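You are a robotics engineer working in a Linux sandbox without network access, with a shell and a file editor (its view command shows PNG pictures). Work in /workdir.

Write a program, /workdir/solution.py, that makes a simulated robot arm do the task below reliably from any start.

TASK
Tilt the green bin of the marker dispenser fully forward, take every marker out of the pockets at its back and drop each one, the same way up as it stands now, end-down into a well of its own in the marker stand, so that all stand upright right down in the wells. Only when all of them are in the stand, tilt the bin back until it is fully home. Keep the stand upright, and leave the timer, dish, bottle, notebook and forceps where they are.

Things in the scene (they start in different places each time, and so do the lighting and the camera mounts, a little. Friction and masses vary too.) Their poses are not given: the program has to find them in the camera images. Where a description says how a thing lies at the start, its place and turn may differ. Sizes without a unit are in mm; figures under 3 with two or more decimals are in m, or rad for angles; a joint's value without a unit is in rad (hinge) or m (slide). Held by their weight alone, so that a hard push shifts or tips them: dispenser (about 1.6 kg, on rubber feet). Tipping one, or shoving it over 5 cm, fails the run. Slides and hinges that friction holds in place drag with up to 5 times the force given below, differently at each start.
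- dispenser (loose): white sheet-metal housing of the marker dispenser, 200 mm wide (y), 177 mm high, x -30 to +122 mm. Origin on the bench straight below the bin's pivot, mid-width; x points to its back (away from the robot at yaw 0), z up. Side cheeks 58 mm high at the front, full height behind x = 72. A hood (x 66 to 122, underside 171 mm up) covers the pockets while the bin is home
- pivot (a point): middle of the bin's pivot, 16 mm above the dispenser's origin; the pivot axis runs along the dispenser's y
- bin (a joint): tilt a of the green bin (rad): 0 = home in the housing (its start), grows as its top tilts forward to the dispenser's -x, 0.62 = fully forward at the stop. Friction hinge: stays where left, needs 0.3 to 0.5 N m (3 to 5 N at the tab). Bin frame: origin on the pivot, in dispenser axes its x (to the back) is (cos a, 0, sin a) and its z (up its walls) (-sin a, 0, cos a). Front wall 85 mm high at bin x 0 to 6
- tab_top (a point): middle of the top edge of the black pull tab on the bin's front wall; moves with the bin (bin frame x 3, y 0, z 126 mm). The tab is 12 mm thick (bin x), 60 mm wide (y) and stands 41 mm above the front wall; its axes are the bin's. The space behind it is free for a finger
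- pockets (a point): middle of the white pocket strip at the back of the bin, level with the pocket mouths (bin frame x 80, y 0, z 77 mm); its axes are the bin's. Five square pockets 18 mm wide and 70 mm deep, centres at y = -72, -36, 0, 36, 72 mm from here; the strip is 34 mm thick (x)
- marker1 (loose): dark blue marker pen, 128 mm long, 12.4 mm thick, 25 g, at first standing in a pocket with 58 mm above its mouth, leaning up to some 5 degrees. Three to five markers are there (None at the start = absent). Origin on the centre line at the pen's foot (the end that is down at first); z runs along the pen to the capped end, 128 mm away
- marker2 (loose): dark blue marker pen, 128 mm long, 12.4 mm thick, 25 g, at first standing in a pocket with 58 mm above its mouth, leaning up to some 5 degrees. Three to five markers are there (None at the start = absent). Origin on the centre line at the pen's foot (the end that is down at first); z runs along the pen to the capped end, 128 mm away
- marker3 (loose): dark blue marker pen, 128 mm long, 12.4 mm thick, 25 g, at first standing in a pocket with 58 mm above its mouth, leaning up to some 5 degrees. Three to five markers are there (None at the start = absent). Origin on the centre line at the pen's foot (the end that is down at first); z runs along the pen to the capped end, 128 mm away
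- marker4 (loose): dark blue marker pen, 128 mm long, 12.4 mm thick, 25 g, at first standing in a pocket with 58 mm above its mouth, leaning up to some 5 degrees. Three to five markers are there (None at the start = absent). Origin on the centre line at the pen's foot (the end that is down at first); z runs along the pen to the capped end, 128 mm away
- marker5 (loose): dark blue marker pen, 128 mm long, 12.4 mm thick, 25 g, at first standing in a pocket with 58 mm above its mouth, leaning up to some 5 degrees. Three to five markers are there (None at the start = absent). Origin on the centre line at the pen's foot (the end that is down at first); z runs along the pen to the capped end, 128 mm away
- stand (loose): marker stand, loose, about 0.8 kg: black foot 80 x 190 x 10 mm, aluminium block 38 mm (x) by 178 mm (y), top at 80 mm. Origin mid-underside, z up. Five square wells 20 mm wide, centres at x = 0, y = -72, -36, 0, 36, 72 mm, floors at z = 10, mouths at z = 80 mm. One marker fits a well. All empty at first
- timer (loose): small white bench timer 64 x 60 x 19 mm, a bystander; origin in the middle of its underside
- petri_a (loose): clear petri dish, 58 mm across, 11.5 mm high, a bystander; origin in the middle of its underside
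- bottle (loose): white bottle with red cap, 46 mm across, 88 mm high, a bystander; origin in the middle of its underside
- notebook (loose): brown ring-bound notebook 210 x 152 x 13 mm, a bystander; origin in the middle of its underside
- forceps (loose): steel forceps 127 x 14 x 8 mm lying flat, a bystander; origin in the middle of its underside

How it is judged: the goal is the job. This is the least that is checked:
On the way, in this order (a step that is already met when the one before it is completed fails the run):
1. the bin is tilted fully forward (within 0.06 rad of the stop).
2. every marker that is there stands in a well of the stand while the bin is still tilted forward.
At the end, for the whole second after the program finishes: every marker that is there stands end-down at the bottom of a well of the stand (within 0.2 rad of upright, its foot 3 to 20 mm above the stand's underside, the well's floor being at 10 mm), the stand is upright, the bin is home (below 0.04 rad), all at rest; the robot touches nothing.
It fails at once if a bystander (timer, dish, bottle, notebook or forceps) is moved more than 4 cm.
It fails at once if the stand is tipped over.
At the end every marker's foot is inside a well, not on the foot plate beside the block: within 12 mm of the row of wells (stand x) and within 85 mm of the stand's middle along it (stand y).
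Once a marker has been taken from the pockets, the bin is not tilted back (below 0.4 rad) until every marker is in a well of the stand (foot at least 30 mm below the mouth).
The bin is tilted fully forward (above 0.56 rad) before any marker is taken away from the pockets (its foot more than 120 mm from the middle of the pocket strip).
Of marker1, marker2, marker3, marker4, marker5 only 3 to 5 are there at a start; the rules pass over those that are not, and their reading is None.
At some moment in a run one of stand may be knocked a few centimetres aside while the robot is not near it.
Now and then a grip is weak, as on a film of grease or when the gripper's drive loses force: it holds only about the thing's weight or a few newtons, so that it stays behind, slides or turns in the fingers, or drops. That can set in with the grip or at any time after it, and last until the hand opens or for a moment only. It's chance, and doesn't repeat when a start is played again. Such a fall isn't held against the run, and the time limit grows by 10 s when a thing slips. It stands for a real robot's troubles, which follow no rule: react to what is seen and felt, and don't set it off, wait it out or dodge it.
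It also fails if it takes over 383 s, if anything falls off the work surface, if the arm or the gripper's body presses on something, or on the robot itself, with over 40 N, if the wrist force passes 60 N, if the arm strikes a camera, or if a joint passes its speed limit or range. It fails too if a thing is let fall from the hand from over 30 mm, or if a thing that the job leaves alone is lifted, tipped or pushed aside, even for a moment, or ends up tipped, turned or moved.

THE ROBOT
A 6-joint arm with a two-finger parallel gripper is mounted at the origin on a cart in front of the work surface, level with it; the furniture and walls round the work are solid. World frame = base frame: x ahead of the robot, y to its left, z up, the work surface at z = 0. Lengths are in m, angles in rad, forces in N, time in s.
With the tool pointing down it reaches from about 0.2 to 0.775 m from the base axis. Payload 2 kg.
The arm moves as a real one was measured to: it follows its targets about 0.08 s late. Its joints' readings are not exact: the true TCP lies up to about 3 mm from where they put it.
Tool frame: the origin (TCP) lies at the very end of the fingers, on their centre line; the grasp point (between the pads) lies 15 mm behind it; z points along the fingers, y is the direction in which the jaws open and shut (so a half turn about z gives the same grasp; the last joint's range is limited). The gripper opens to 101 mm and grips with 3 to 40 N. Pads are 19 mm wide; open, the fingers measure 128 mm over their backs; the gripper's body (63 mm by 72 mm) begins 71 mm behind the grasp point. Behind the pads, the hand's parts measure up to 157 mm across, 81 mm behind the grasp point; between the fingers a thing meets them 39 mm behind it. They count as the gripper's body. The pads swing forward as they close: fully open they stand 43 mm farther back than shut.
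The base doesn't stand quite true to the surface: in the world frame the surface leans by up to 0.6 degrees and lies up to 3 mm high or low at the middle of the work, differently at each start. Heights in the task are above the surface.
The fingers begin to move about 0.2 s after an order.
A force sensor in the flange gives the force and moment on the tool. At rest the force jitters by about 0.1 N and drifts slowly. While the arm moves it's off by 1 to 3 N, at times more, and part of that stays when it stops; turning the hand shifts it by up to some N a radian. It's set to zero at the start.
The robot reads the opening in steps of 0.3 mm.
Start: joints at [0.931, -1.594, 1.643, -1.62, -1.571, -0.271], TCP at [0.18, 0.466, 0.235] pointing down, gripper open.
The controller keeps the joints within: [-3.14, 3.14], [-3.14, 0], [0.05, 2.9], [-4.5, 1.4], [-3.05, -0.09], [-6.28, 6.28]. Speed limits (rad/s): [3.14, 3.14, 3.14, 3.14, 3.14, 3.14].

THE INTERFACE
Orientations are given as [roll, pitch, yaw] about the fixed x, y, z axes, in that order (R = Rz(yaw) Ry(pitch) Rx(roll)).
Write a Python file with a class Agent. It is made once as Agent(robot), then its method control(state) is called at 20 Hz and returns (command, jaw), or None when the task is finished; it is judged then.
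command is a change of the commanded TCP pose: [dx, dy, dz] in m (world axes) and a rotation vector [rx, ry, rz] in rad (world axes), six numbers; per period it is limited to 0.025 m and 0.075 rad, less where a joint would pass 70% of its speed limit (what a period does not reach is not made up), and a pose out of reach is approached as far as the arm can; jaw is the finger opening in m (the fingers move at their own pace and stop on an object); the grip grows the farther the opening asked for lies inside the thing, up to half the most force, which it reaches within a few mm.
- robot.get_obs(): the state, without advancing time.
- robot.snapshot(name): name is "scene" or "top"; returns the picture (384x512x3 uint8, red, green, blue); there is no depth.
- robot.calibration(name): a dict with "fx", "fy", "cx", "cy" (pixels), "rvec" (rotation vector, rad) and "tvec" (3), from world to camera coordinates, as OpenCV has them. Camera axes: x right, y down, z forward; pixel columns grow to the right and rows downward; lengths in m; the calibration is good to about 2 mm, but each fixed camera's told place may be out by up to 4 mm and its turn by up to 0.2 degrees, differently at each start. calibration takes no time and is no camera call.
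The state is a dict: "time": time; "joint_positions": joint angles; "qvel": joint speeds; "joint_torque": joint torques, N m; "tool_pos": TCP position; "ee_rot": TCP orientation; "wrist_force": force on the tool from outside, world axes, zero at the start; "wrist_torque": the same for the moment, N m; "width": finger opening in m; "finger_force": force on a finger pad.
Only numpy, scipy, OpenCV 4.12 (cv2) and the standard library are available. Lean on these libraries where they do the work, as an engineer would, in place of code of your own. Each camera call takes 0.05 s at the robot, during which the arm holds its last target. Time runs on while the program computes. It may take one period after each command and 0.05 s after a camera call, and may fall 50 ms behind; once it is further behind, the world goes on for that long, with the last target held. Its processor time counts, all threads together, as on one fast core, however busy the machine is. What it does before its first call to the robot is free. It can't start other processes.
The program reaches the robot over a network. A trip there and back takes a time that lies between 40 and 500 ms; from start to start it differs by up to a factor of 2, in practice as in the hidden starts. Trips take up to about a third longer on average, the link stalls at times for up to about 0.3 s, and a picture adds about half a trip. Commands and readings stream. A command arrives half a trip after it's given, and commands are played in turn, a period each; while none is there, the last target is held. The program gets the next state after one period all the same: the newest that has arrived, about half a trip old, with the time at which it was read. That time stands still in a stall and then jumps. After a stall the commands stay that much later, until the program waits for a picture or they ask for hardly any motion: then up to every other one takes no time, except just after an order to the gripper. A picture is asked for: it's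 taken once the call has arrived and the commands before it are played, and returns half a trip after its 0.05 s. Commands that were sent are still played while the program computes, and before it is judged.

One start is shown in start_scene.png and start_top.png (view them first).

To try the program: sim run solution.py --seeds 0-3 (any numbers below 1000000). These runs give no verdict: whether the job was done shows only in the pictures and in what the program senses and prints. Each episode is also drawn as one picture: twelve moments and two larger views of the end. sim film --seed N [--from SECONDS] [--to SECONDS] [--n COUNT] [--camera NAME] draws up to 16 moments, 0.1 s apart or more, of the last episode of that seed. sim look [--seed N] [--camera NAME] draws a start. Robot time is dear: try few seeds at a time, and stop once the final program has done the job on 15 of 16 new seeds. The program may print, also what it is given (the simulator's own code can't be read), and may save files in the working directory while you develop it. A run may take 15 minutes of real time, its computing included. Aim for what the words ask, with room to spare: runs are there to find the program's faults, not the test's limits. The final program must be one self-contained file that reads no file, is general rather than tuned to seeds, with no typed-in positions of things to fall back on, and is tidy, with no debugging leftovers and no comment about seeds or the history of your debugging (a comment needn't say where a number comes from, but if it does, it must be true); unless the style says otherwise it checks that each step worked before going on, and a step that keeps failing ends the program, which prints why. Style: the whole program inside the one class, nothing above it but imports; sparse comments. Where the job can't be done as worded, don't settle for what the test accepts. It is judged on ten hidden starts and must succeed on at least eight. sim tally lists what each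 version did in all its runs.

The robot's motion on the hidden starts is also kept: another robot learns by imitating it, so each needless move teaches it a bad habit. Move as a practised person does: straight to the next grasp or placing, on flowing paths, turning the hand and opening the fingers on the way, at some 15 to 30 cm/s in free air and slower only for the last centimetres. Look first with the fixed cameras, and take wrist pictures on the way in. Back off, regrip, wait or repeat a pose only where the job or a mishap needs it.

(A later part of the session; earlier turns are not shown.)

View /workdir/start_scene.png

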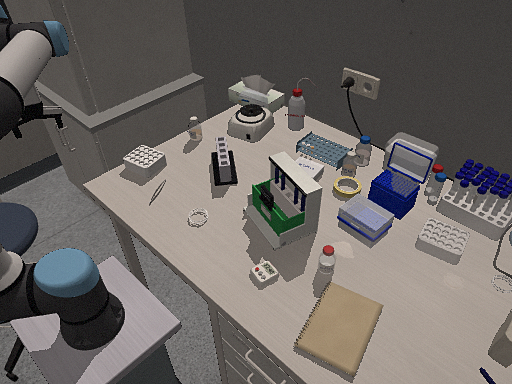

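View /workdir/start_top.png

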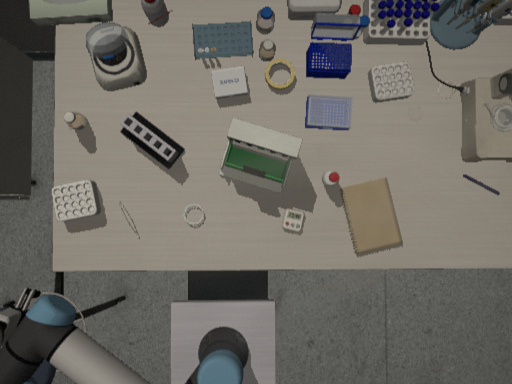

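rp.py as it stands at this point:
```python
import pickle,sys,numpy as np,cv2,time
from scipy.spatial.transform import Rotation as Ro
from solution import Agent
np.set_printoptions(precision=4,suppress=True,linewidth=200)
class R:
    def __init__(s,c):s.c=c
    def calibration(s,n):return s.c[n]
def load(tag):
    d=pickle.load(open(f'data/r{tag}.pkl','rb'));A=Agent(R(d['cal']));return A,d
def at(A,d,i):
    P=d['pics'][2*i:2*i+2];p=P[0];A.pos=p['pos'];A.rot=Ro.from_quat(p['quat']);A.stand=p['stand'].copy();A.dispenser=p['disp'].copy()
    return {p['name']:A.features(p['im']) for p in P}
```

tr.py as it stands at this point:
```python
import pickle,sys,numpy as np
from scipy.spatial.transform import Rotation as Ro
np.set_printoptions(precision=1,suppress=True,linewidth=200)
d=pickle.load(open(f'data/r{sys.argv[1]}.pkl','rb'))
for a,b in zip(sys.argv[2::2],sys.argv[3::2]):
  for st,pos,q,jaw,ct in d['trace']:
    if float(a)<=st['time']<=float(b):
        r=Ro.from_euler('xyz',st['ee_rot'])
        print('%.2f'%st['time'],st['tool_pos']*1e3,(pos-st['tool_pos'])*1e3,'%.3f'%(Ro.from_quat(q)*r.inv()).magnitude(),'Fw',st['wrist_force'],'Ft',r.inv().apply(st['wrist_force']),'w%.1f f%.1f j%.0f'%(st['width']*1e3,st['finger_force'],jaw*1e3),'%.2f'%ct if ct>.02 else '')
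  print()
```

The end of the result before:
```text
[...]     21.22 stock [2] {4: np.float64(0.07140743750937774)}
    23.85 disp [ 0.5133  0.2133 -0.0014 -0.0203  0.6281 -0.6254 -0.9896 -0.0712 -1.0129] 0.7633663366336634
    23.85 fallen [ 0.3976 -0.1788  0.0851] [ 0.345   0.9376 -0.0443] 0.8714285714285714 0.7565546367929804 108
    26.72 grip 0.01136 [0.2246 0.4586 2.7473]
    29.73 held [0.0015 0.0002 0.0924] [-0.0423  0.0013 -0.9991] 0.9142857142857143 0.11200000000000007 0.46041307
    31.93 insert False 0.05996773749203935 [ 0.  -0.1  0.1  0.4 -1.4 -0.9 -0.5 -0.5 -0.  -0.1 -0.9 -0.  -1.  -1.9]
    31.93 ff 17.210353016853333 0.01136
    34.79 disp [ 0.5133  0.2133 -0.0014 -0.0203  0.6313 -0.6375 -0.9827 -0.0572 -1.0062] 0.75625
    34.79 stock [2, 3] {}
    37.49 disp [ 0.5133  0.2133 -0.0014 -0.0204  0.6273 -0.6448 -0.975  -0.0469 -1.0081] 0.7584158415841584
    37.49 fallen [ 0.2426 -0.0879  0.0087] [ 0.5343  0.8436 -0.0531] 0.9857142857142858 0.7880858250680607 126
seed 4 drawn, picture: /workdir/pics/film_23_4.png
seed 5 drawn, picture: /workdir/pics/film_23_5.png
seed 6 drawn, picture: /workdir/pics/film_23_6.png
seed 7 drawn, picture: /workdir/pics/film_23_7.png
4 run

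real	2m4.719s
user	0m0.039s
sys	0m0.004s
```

```bash
cd /workdir; cat > hv.py <<'E'
from rp import *
rows=[]
for a in sys.argv[1:]:
    t,i=a.split(':');i=int(i);A,d=load(t);V=at(A,d,i);A.log=print;A.track_stand(V)
    o=A.fit_marker;res=[]
    A.fit_marker=lambda *k:(res.append(o(*k)),res[-1])[1]
    A.held_marker(V,(0,-A.UP));f,u,q=res[-1];row=[]
    for p in d['pics'][2*i:2*i+2]:
        n=p['name'];c=A.project(n,f,A.stand).round();S=8;h=40
        z=cv2.resize(cv2.getRectSubPix(p['im'],(2*h+1,2*h+1),tuple(map(float,c)))[...,::-1],None,fx=S,fy=S,interpolation=cv2.INTER_CUBIC);z=(255*(z/255.)**.6).astype(np.uint8)
        pts,part,*_=A.visible_edges(n,A.stand_model,A.stand)
        for q in A.project(n,np.vstack([f+np.outer(np.arange(0,.13,.016),u),A.place(A.stand,pts,part)]),A.stand):cv2.circle(z,tuple(((q-c+h+.5)*S).astype(int)),2,(0,0,255),-1)
        row.append(z)
    rows.append(np.hstack(row))
cv2.imwrite('z1.png',np.vstack(rows))
E
python3 hv.py 60519:2 59618:4 94062:2;  python3 tr.py 59618 24.6 25.8 46 48;python3 tr.py 34478 40 42; python3 tr.py 94062 42 43
```

View /workdir/z1.png

View /workdir/pics/film_23_6.png

View /workdir/pics/film_23_7.png

```text
stand [ 0.5689  0.3216 -0.0003  2.507   0.      0.1573  0.2319 -0.6116 -0.2466] 0.8403547671840355 1
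held [-0.0019 -0.0025  0.0699] [ 0.0423 -0.023  -0.9988] 0.8428571428571429 0.08500000000000005 0.45355693
stand [ 0.6418 -0.0792 -0.0021  1.4692  0.      0.165   0.6615 -0.0813 -0.1294] 0.9147368421052632 1
held [ 0.0003 -0.0029  0.0949] [-0.0027  0.0062 -1.    ] 0.9285714285714286 0.10900000000000007 0.7747506
stand [ 0.5066 -0.1105 -0.0022  2.8087  0.      0.1766 -0.5124 -0.3719  0.0892] 0.8970059880239521 1
held [0.0037 0.0003 0.0975] [-0.0632 -0.0056 -0.998 ] 0.7 0.11500000000000007 0.48976842
24.62 [656.1 -45.4 232.5] [ 21.  -39.3 -29.7] 0.296 Fw [ 1.6 -0.3 -0.5] Ft [1.5 0.  0.9] w11.4 f17.5 j10 
24.67 [660.5 -53.5 229.7] [ 16.8 -31.6 -34. ] 0.239 Fw [ 2.2 -0.5 -0. ] Ft [2.2 0.2 0.5] w11.4 f17.5 j10 
24.72 [664.8 -61.4 226.8] [ 12.5 -23.7 -37.5] 0.181 Fw [ 3.  -0.  -0.1] Ft [ 3.  -0.3  0.6] w11.4 f17.5 j10 
24.77 [668.9 -69.  223.6] [  8.4 -16.2 -39.3] 0.125 Fw [ 3.9 -0.4  0.4] Ft [ 3.9 -0.  -0. ] w11.4 f17.5 j10 
24.81 [671.9 -74.6 220.3] [  5.4 -10.6 -39.6] 0.085 Fw [ 3.7 -2.6  1. ] Ft [ 4.   2.2 -0.6] w11.4 f17.5 j10 
24.87 [675.  -80.6 214.5] [  2.3  -4.6 -36.5] 0.042 Fw [ 5.  -3.3  0.1] Ft [5.3 2.8 0.1] w11.4 f17.5 j10 
24.91 [676.3 -83.3 209.8] [  1.   -1.9 -33.8] 0.023 Fw [ 4.1 -1.8  0.2] Ft [ 4.2  1.4 -0.1] w11.4 f17.5 j10 
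24.96 [677.2 -84.9 203.4] [  0.1  -0.2 -29.5] 0.010 Fw [ 4.  -1.6  1. ] Ft [ 4.2  1.2 -1. ] w11.4 f17.5 j10 
25.02 [677.4 -85.5 195.6] [ -0.1   0.3 -23.6] 0.003 Fw [ 3.4 -1.6  0.6] Ft [ 3.5  1.3 -0.6] w11.4 f17.5 j10 
25.04 [677.4 -85.5 192.4] [ -0.1   0.4 -22.5] 0.001 Fw [ 3.2 -1.2 -0.5] Ft [3.3 0.9 0.5] w11.4 f17.5 j10 
25.12 [677.2 -85.3 184.4] [  0.1   0.1 -16.9] 0.001 Fw [ 3.4 -0.9  1.1] Ft [ 3.5  0.6 -1.1] w11.4 f17.5 j10 
25.17 [677.2 -85.2 180.7] [  0.1   0.  -16.1] 0.001 Fw [ 3.3 -1.7 -0.9] Ft [3.4 1.4 0.9] w11.4 f17.5 j10 
25.20 [677.2 -85.2 178.9] [  0.1   0.  -18. ] 0.001 Fw [ 3.5 -1.3 -0.5] Ft [3.6 1.  0.5] w11.4 f17.5 j10 
25.27 [677.4 -85.2 176.1] [ -0.1   0.1 -14.9] 0.000 Fw [ 3.  -0.8 20.2] Ft [  3.1   0.6 -20.2] w11.4 f19.7 j0 
25.32 [678.2 -85.4 175.7] [ -0.9   0.3 -13.4] 0.004 Fw [ 0.8  0.1 29.8] Ft [  0.8   0.  -29.8] w11.4 f20.8 j0 
25.37 [678.8 -85.5 175.2] [ -1.5   0.4 -10. ] 0.007 Fw [ 2.   0.4 37. ] Ft [  2.1  -0.4 -37. ] w11.4 f21.3 j0 
25.42 [679.4 -85.7 174.2] [-2.1  0.5 -4.4] 0.010 Fw [ 1.1  0.9 48.2] Ft [  1.3  -0.6 -48.2] w11.4 f22.9 j0 
25.46 [679.8 -85.8 173.1] [-2.5  0.6  3.1] 0.012 Fw [ 3.   0.8 48.4] Ft [  3.3  -0.7 -48.4] w11.4 f22.8 j0 
25.51 [680.2 -85.8 170.8] [-2.9  0.7 12.5] 0.014 Fw [ 3.8  0.3 50.3] Ft [  4.3  -0.2 -50.3] w11.4 f23.0 j0 
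25.55 [680.2 -85.8 168.7] [-2.9  0.6 22.2] 0.014 Fw [ 4.   0.4 48.7] Ft [  4.4  -0.3 -48.6] w11.4 f23.0 j0 
25.58 [680.1 -85.8 167.7] [-2.8  0.6 30.6] 0.013 Fw [ 3.8  1.2 55.3] Ft [  4.2  -1.1 -55.3] w11.4 f23.8 j0 
25.65 [679.9 -85.7 168.1] [-2.6  0.6 37.8] 0.013 Fw [ 4.7  0.  36.2] Ft [  5.   -0.2 -36.2] w11.4 f21.5 j0 
25.69 [679.2 -85.6 168.7] [-1.9  0.4 44.7] 0.010 Fw [ 5.8 -0.2 17.1] Ft [  5.9  -0.2 -17. ] w11.4 f19.3 j0 
25.74 [677.8 -85.2 169.9] [-0.5  0.1 51. ] 0.004 Fw [ 2.3 -1.3 -1.7] Ft [2.5 1.  1.7] w11.4 f17.6 j0 
25.80 [677.1 -85.1 174.5] [ 0.2 -0.1 53.9] 0.000 Fw [ 3.3 -1.9 -2. ] Ft [3.5 1.5 2. ] w11.4 f17.6 j0 

46.04 [532.3 -77.5  18.4] [ 3.6  3.3 -9.8] 0.000 Fw [-1.4 -2.2  0.1] Ft [-2.1  0.6 -1.4] w32.1 f0.0 j32 
46.09 [533.5 -76.2  15.2] [ 2.4  2.1 -7.1] 0.000 Fw [-0.8 -1.3  0.7] Ft [-0.9  0.4 -1.4] w32.1 f0.0 j32 
46.15 [534.5 -75.1  12.4] [ 1.5  1.2 -4.8] 0.001 Fw [-0.7 -1.7  0.6] Ft [-1.2  0.7 -1.4] w32.1 f0.0 j32 
46.19 [535.  -74.7  11.2] [ 1.1  0.8 -4.1] 0.001 Fw [-0.5 -2.2  0.6] Ft [-1.3  1.3 -1.4] w32.1 f0.0 j32 
46.25 [535.4 -74.4  10.2] [ 0.8  0.6 -3.5] 0.000 Fw [-0.7 -2.3  0.9] Ft [-1.4  1.2 -1.8] w32.1 f0.0 j32 
46.30 [535.6 -74.3   9.5] [ 0.7  0.5 -3.4] 0.000 Fw [-0.7 -2.   1. ] Ft [-1.1  1.  -1.8] w32.1 f0.0 j32 
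46.35 [535.7 -74.2   9. ] [ 0.7  0.6 -3.4] 0.000 Fw [-0.8 -2.1  0.8] Ft [-1.4  1.  -1.8] w32.1 f0.0 j32 
46.40 [535.8 -74.1   8.6] [ 0.6  0.6 -3.4] 0.000 Fw [-1.2 -2.3  0.8] Ft [-1.7  0.9 -1.9] w32.1 f0.0 j32 
46.44 [535.9 -74.    8.2] [ 0.6  0.6 -3.5] 0.000 Fw [-0.5 -2.7  0.7] Ft [-1.5  1.6 -1.7] w32.1 f0.0 j32 
46.50 [536.  -74.    7.6] [ 0.6  0.6 -3.4] 0.000 Fw [-0.8 -2.3  0.4] Ft [-1.6  1.1 -1.5] w32.1 f0.0 j32 
46.55 [536.1 -73.9   7.1] [ 0.6  0.6 -3.4] 0.000 Fw [-1.  -1.9  0.5] Ft [-1.5  0.7 -1.5] w32.1 f0.0 j32 
46.59 [536.2 -73.8   6.7] [ 0.6  0.6 -3.5] 0.000 Fw [-0.5 -2.3  0.7] Ft [-1.3  1.3 -1.5] w32.1 f0.0 j32 
46.65 [536.3 -73.7   6.2] [ 0.6  0.6 -3.4] 0.000 Fw [-1.4 -2.3  0.3] Ft [-2.1  0.8 -1.6] w32.1 f0.0 j32 
46.68 [536.3 -73.6   5.8] [ 0.7  0.6 -3.6] 0.000 Fw [-1.4 -2.4  0.9] Ft [-1.8  0.8 -2.1] w32.1 f0.0 j32 
46.72 [536.4 -73.6   5.5] [ 0.7  0.6 -3.7] 0.000 Fw [-1.2 -2.2  0.6] Ft [-1.8  0.8 -1.7] w32.1 f0.0 j32 
46.80 [536.5 -73.5   4.7] [ 0.6  0.6 -3.4] 0.000 Fw [-0.8 -2.1  0.7] Ft [-1.5  1.  -1.6] w32.1 f0.0 j32 
46.83 [536.6 -73.4   4.4] [ 0.7  0.6 -3.6] 0.000 Fw [-0.9 -1.8  0.9] Ft [-1.2  0.7 -1.7] w32.1 f0.0 j32 
46.90 [536.7 -73.3   3.7] [ 0.6  0.6 -3.4] 0.000 Fw [-0.4 -2.   0.9] Ft [-1.   1.2 -1.6] w32.1 f0.0 j32 
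46.94 [536.8 -73.2   3.3] [ 0.6  0.6 -3.5] 0.000 Fw [-0.4 -1.6  0.9] Ft [-0.7  0.9 -1.5] w32.1 f0.0 j32 
46.99 [536.9 -73.1   2.9] [ 0.6  0.6 -3.5] 0.000 Fw [-0.9 -2.3  0.9] Ft [-1.5  1.1 -1.9] w32.1 f0.0 j32 
47.02 [536.9 -73.1   2.5] [ 0.7  0.6 -3.6] 0.000 Fw [-0.7 -2.3  0.5] Ft [-1.6  1.2 -1.5] w32.1 f0.0 j32 

40.03 [411.3  -0.9  20.9] [ 4.3  2.5 -9.1] 0.000 Fw [ 2.2 -1.6  2.4] Ft [ 2.2  2.5 -1.5] w32.1 f0.0 j32 
40.08 [412.9   0.1  17.9] [ 2.8  1.6 -6.5] 0.001 Fw [ 1.8 -0.8  2.3] Ft [ 2.2  1.6 -1.3] w32.1 f0.0 j32 
40.13 [414.    0.8  15.7] [ 1.8  0.9 -4.9] 0.001 Fw [ 2.2 -1.5  3. ] Ft [ 2.6  2.4 -1.9] w32.1 f0.0 j32 
40.18 [414.7   1.3  14.3] [ 1.3  0.5 -3.9] 0.001 Fw [ 1.1 -1.1  2.9] Ft [ 1.9  1.5 -2.2] w32.1 f0.0 j32 
40.23 [415.    1.4  13.4] [ 1.1  0.4 -3.5] 0.001 Fw [ 1.4 -1.3  2.6] Ft [ 1.9  1.8 -1.8] w32.1 f0.0 j32 
40.28 [415.2   1.5  12.9] [ 0.9  0.4 -3.5] 0.000 Fw [ 1.2 -1.   2.9] Ft [ 2.1  1.5 -2.1] w32.1 f0.0 j32 
40.33 [415.4   1.6  12.4] [ 0.9  0.4 -3.5] 0.000 Fw [ 1.1 -1.4  2.5] Ft [ 1.6  1.8 -1.9] w32.1 f0.0 j32 
40.38 [415.5   1.6  12. ] [ 0.9  0.5 -3.6] 0.000 Fw [ 1.1 -1.2  2.1] Ft [ 1.4  1.6 -1.6] w32.1 f0.0 j32 
40.43 [415.7   1.7  11.5] [ 0.9  0.5 -3.5] 0.000 Fw [ 1.2 -1.2  2.7] Ft [ 1.9  1.7 -2. ] w32.1 f0.0 j32 
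40.48 [415.8   1.7  11. ] [ 0.9  0.5 -3.5] 0.000 Fw [ 0.8 -1.5  2.8] Ft [ 1.5  1.7 -2.4] w32.1 f0.0 j32 
40.52 [415.9   1.8  10.6] [ 0.9  0.5 -3.6] 0.000 Fw [ 1.4 -1.1  2.5] Ft [ 1.9  1.6 -1.7] w32.1 f0.0 j32 

42.02 [251.3 -74.1   8.3] [ 0.5  0.8 -3.3] 0.000 Fw [-0.8 -1.7  0. ] Ft [-1.6  0.2 -1. ] w32.1 f0.0 j32 
42.08 [251.4 -74.    7.6] [ 0.5  0.7 -3.1] 0.000 Fw [-0.8 -2.1  0.8] Ft [-1.4  0.4 -1.9] w32.1 f0.0 j32 
42.13 [251.5 -73.9   7.2] [ 0.5  0.7 -3.1] 0.000 Fw [-0.5 -1.9  0.6] Ft [-1.2  0.6 -1.5] w32.1 f0.0 j32 
42.18 [251.6 -73.8   6.7] [ 0.5  0.7 -3.1] 0.000 Fw [-0.4 -2.   1. ] Ft [-1.1  0.7 -1.9] w32.1 f0.0 j32 
42.23 [251.7 -73.6   6.2] [ 0.5  0.7 -3.1] 0.000 Fw [-0.6 -1.9  0.7] Ft [-1.2  0.5 -1.6] w32.1 f0.0 j32 
42.28 [251.7 -73.5   5.7] [ 0.5  0.7 -3.1] 0.000 Fw [-1.1 -1.8  0.6] Ft [-1.5  0.1 -1.6] w32.1 f0.0 j32
```

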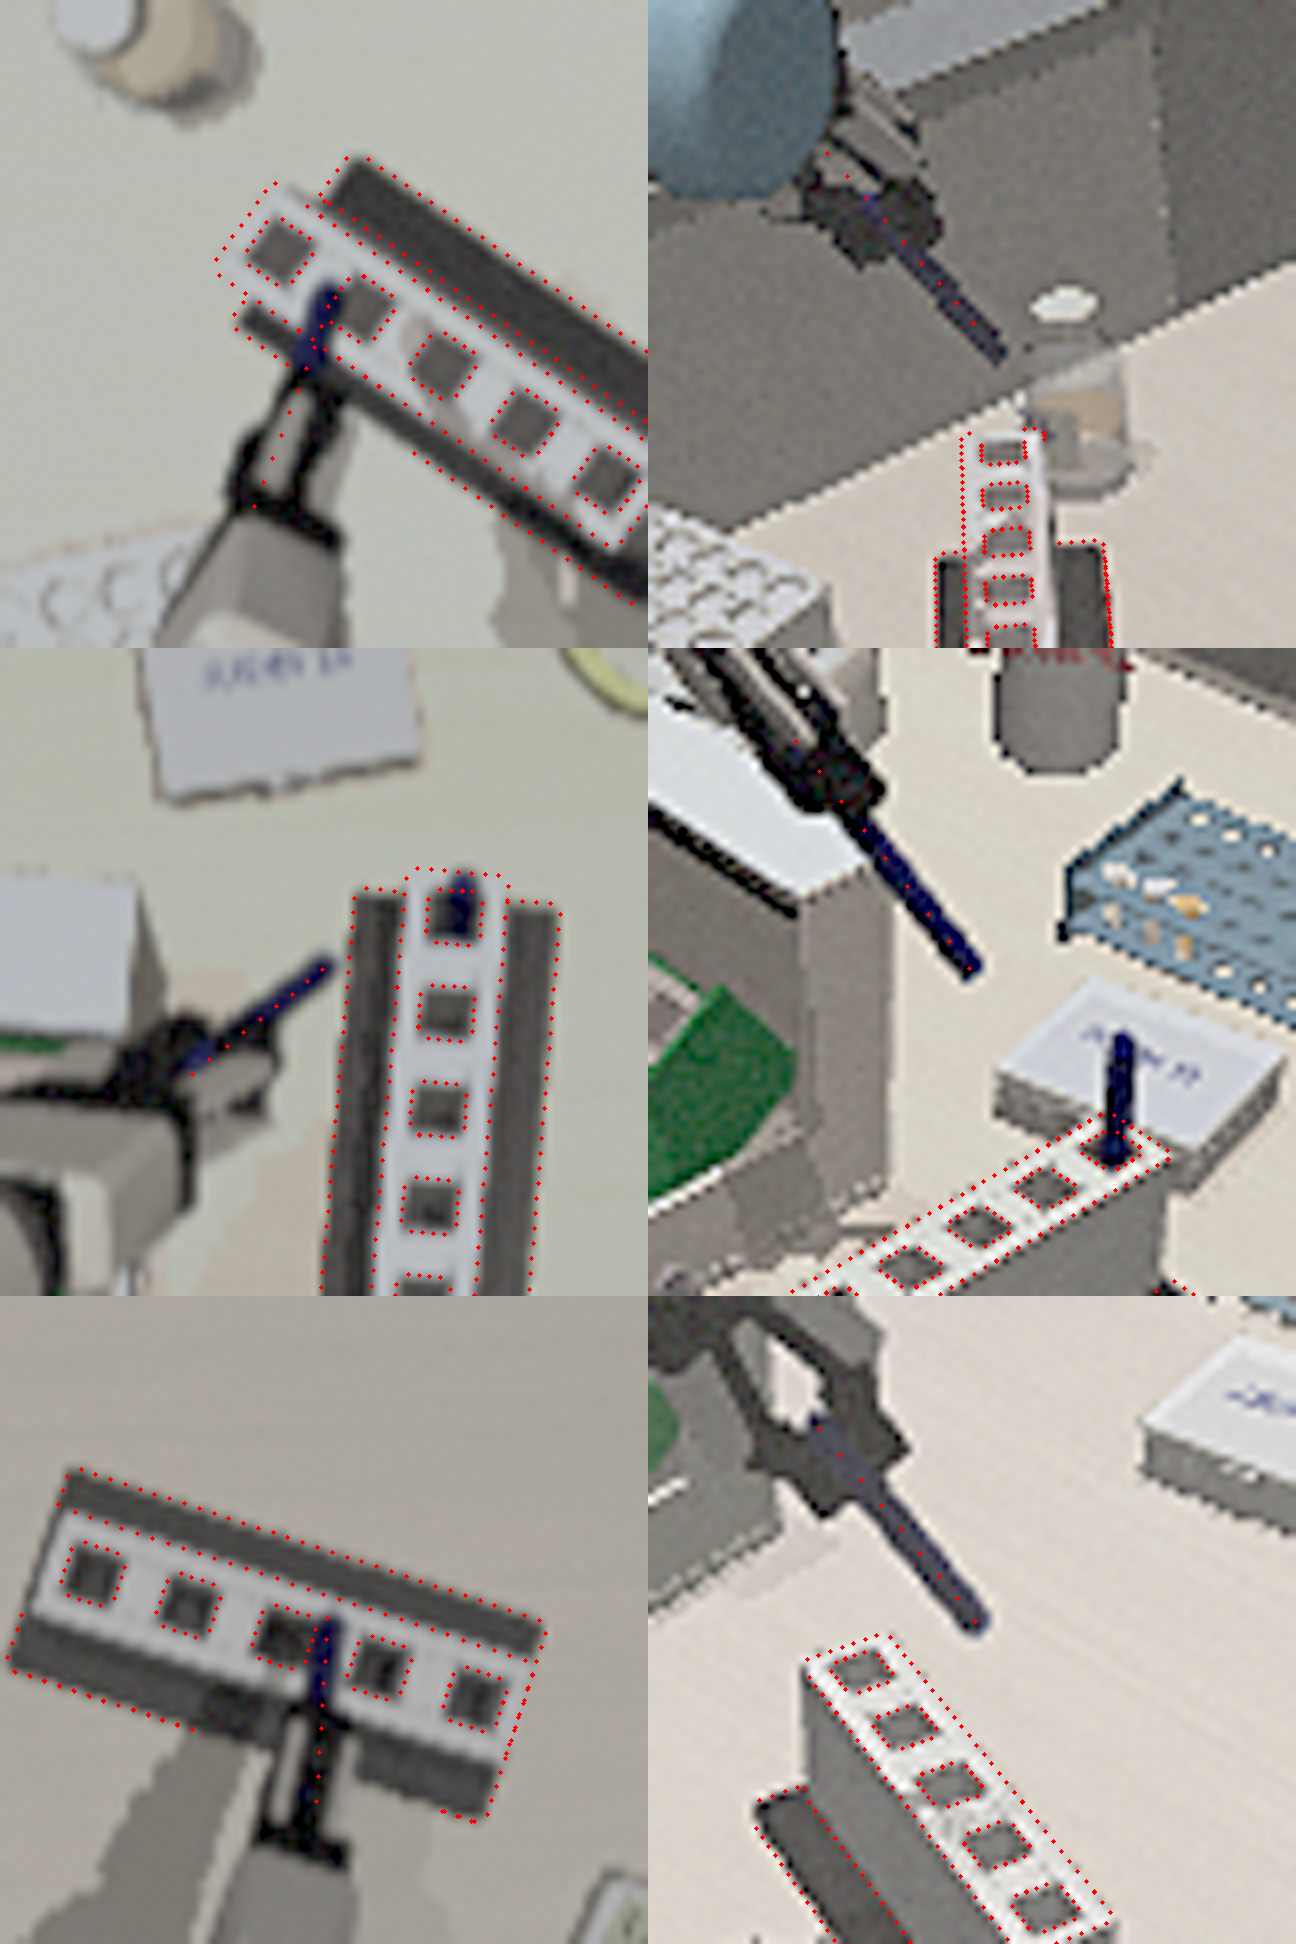

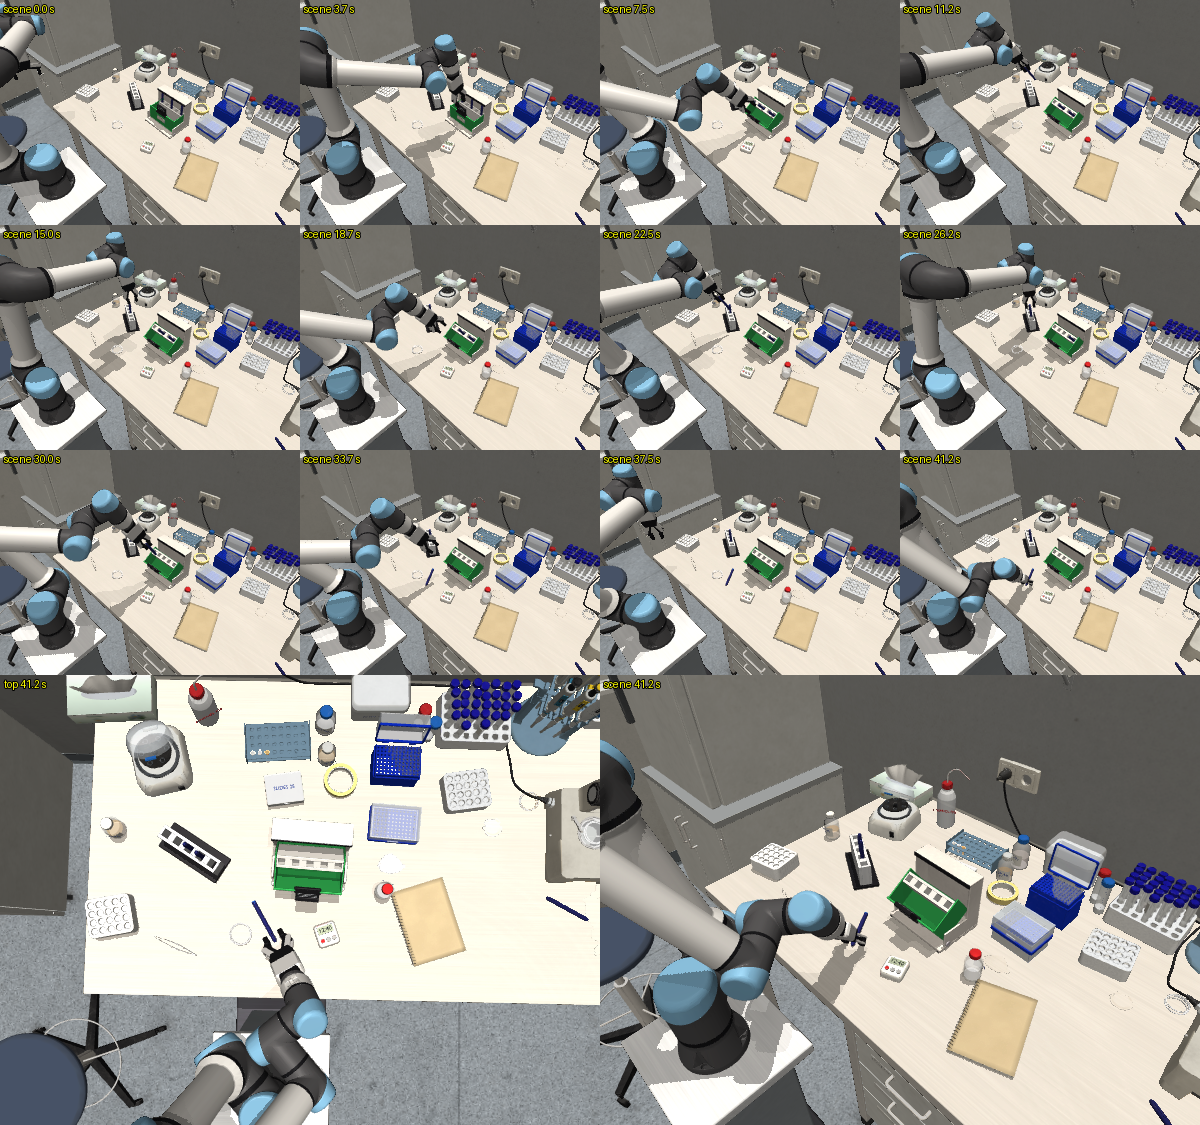

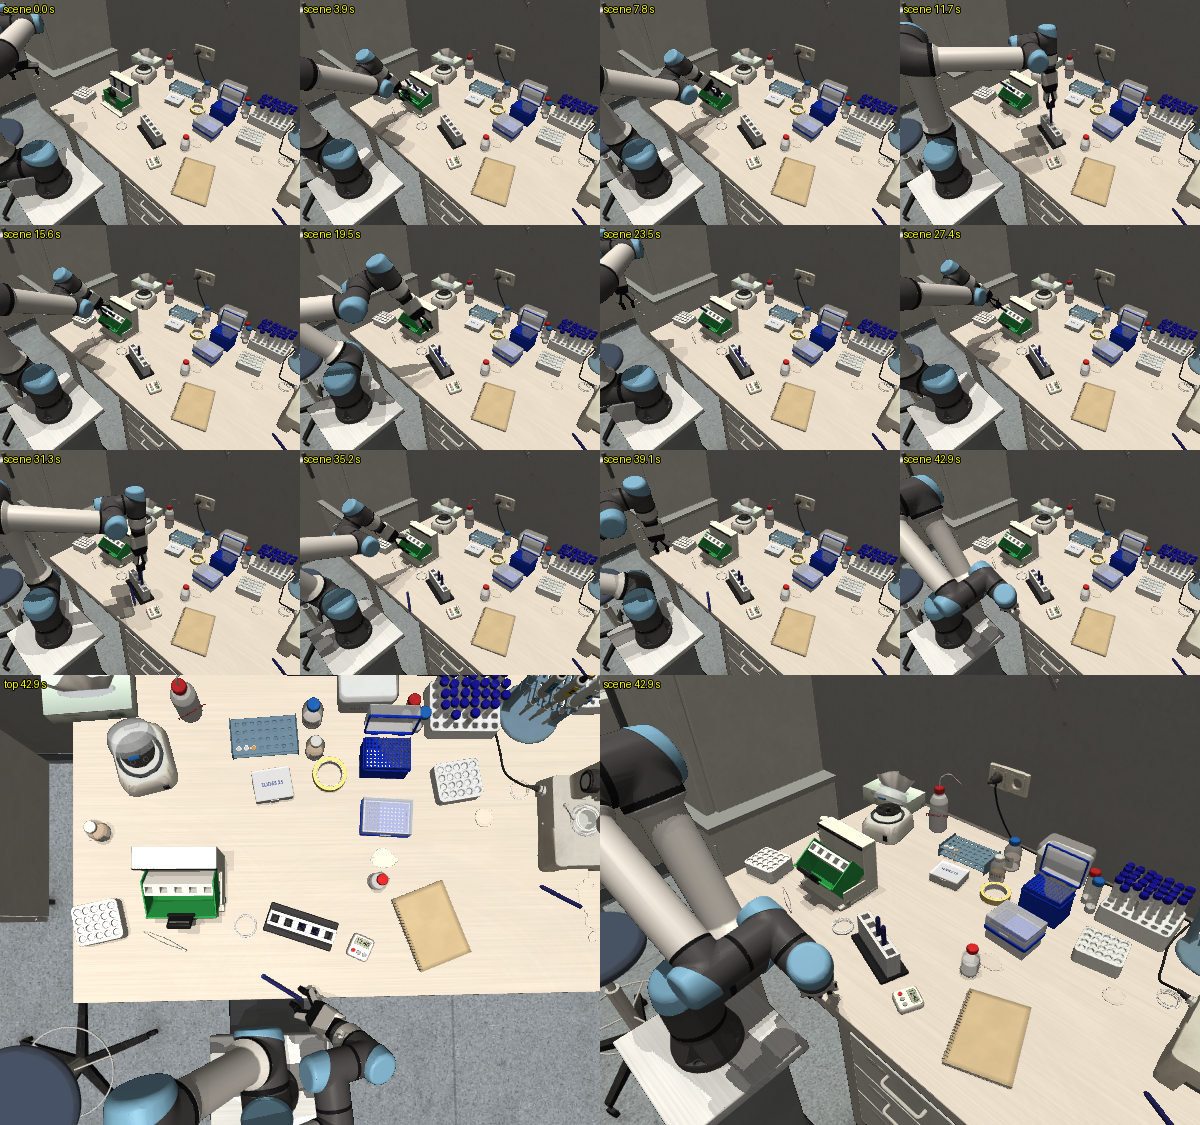

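```bash
cd /workdir; cat > ft.py <<'E'
from rp import *
def looks(t):
    A,d=load(t)
    for i in range(len(d['pics'])//2):
        p=d['pics'][2*i];st=[s[0] for s in d['trace'] if s[0]['time']>p['t']+.2]
        if st and .009<st[0]['width']<.013 and st[0]['finger_force']>5:
            V=at(A,d,i);A.state=st[0];A.pos,A.rot=A.measured();A.track_stand(V);yield A,d,i,V
TAGS=('06823','72785','48314','60519','59618','34478','94062')
if __name__=='__main__':
  tiles=[]
  for t in TAGS[:6]:
    for k,(A,d,i,V) in enumerate(looks(t)):
      if k in(0,2):
        for p in d['pics'][2*i:2*i+2]:
            n=p['name'];c=A.project(n,A.pos-.015*A.rot.apply(A.UP),A.stand).round();S=10;h=15
            z=cv2.resize(cv2.getRectSubPix(p['im'],(2*h+1,2*h+1),tuple(map(float,c)))[...,::-1],None,fx=S,fy=S,interpolation=cv2.INTER_CUBIC);z=(255*(z/255.)**.6).astype(np.uint8)
            for sg in(-1,1):
                P=np.array([[x,sg*y,zz] for x in(-.0095,.0095) for y in (.0057,.0192) for zz in (0,-.03)])
                Q=((A.project(n,A.pos+A.rot.apply(P),A.stand)-c+h+.5)*S).astype(int)
                for a in range(8):
                    for b in (1,2,4):cv2.line(z,tuple(Q[a]),tuple(Q[a^b]),(0,0,255),1)
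            tiles.append(z)
  tiles+=[tiles[0]*0]*(-len(tiles)%4)
  cv2.imwrite('z1.png',np.vstack([np.hstack(tiles[i:i+4]) for i in range(0,len(tiles),4)]))
E
python3 ft.py
```

View /workdir/z1.png

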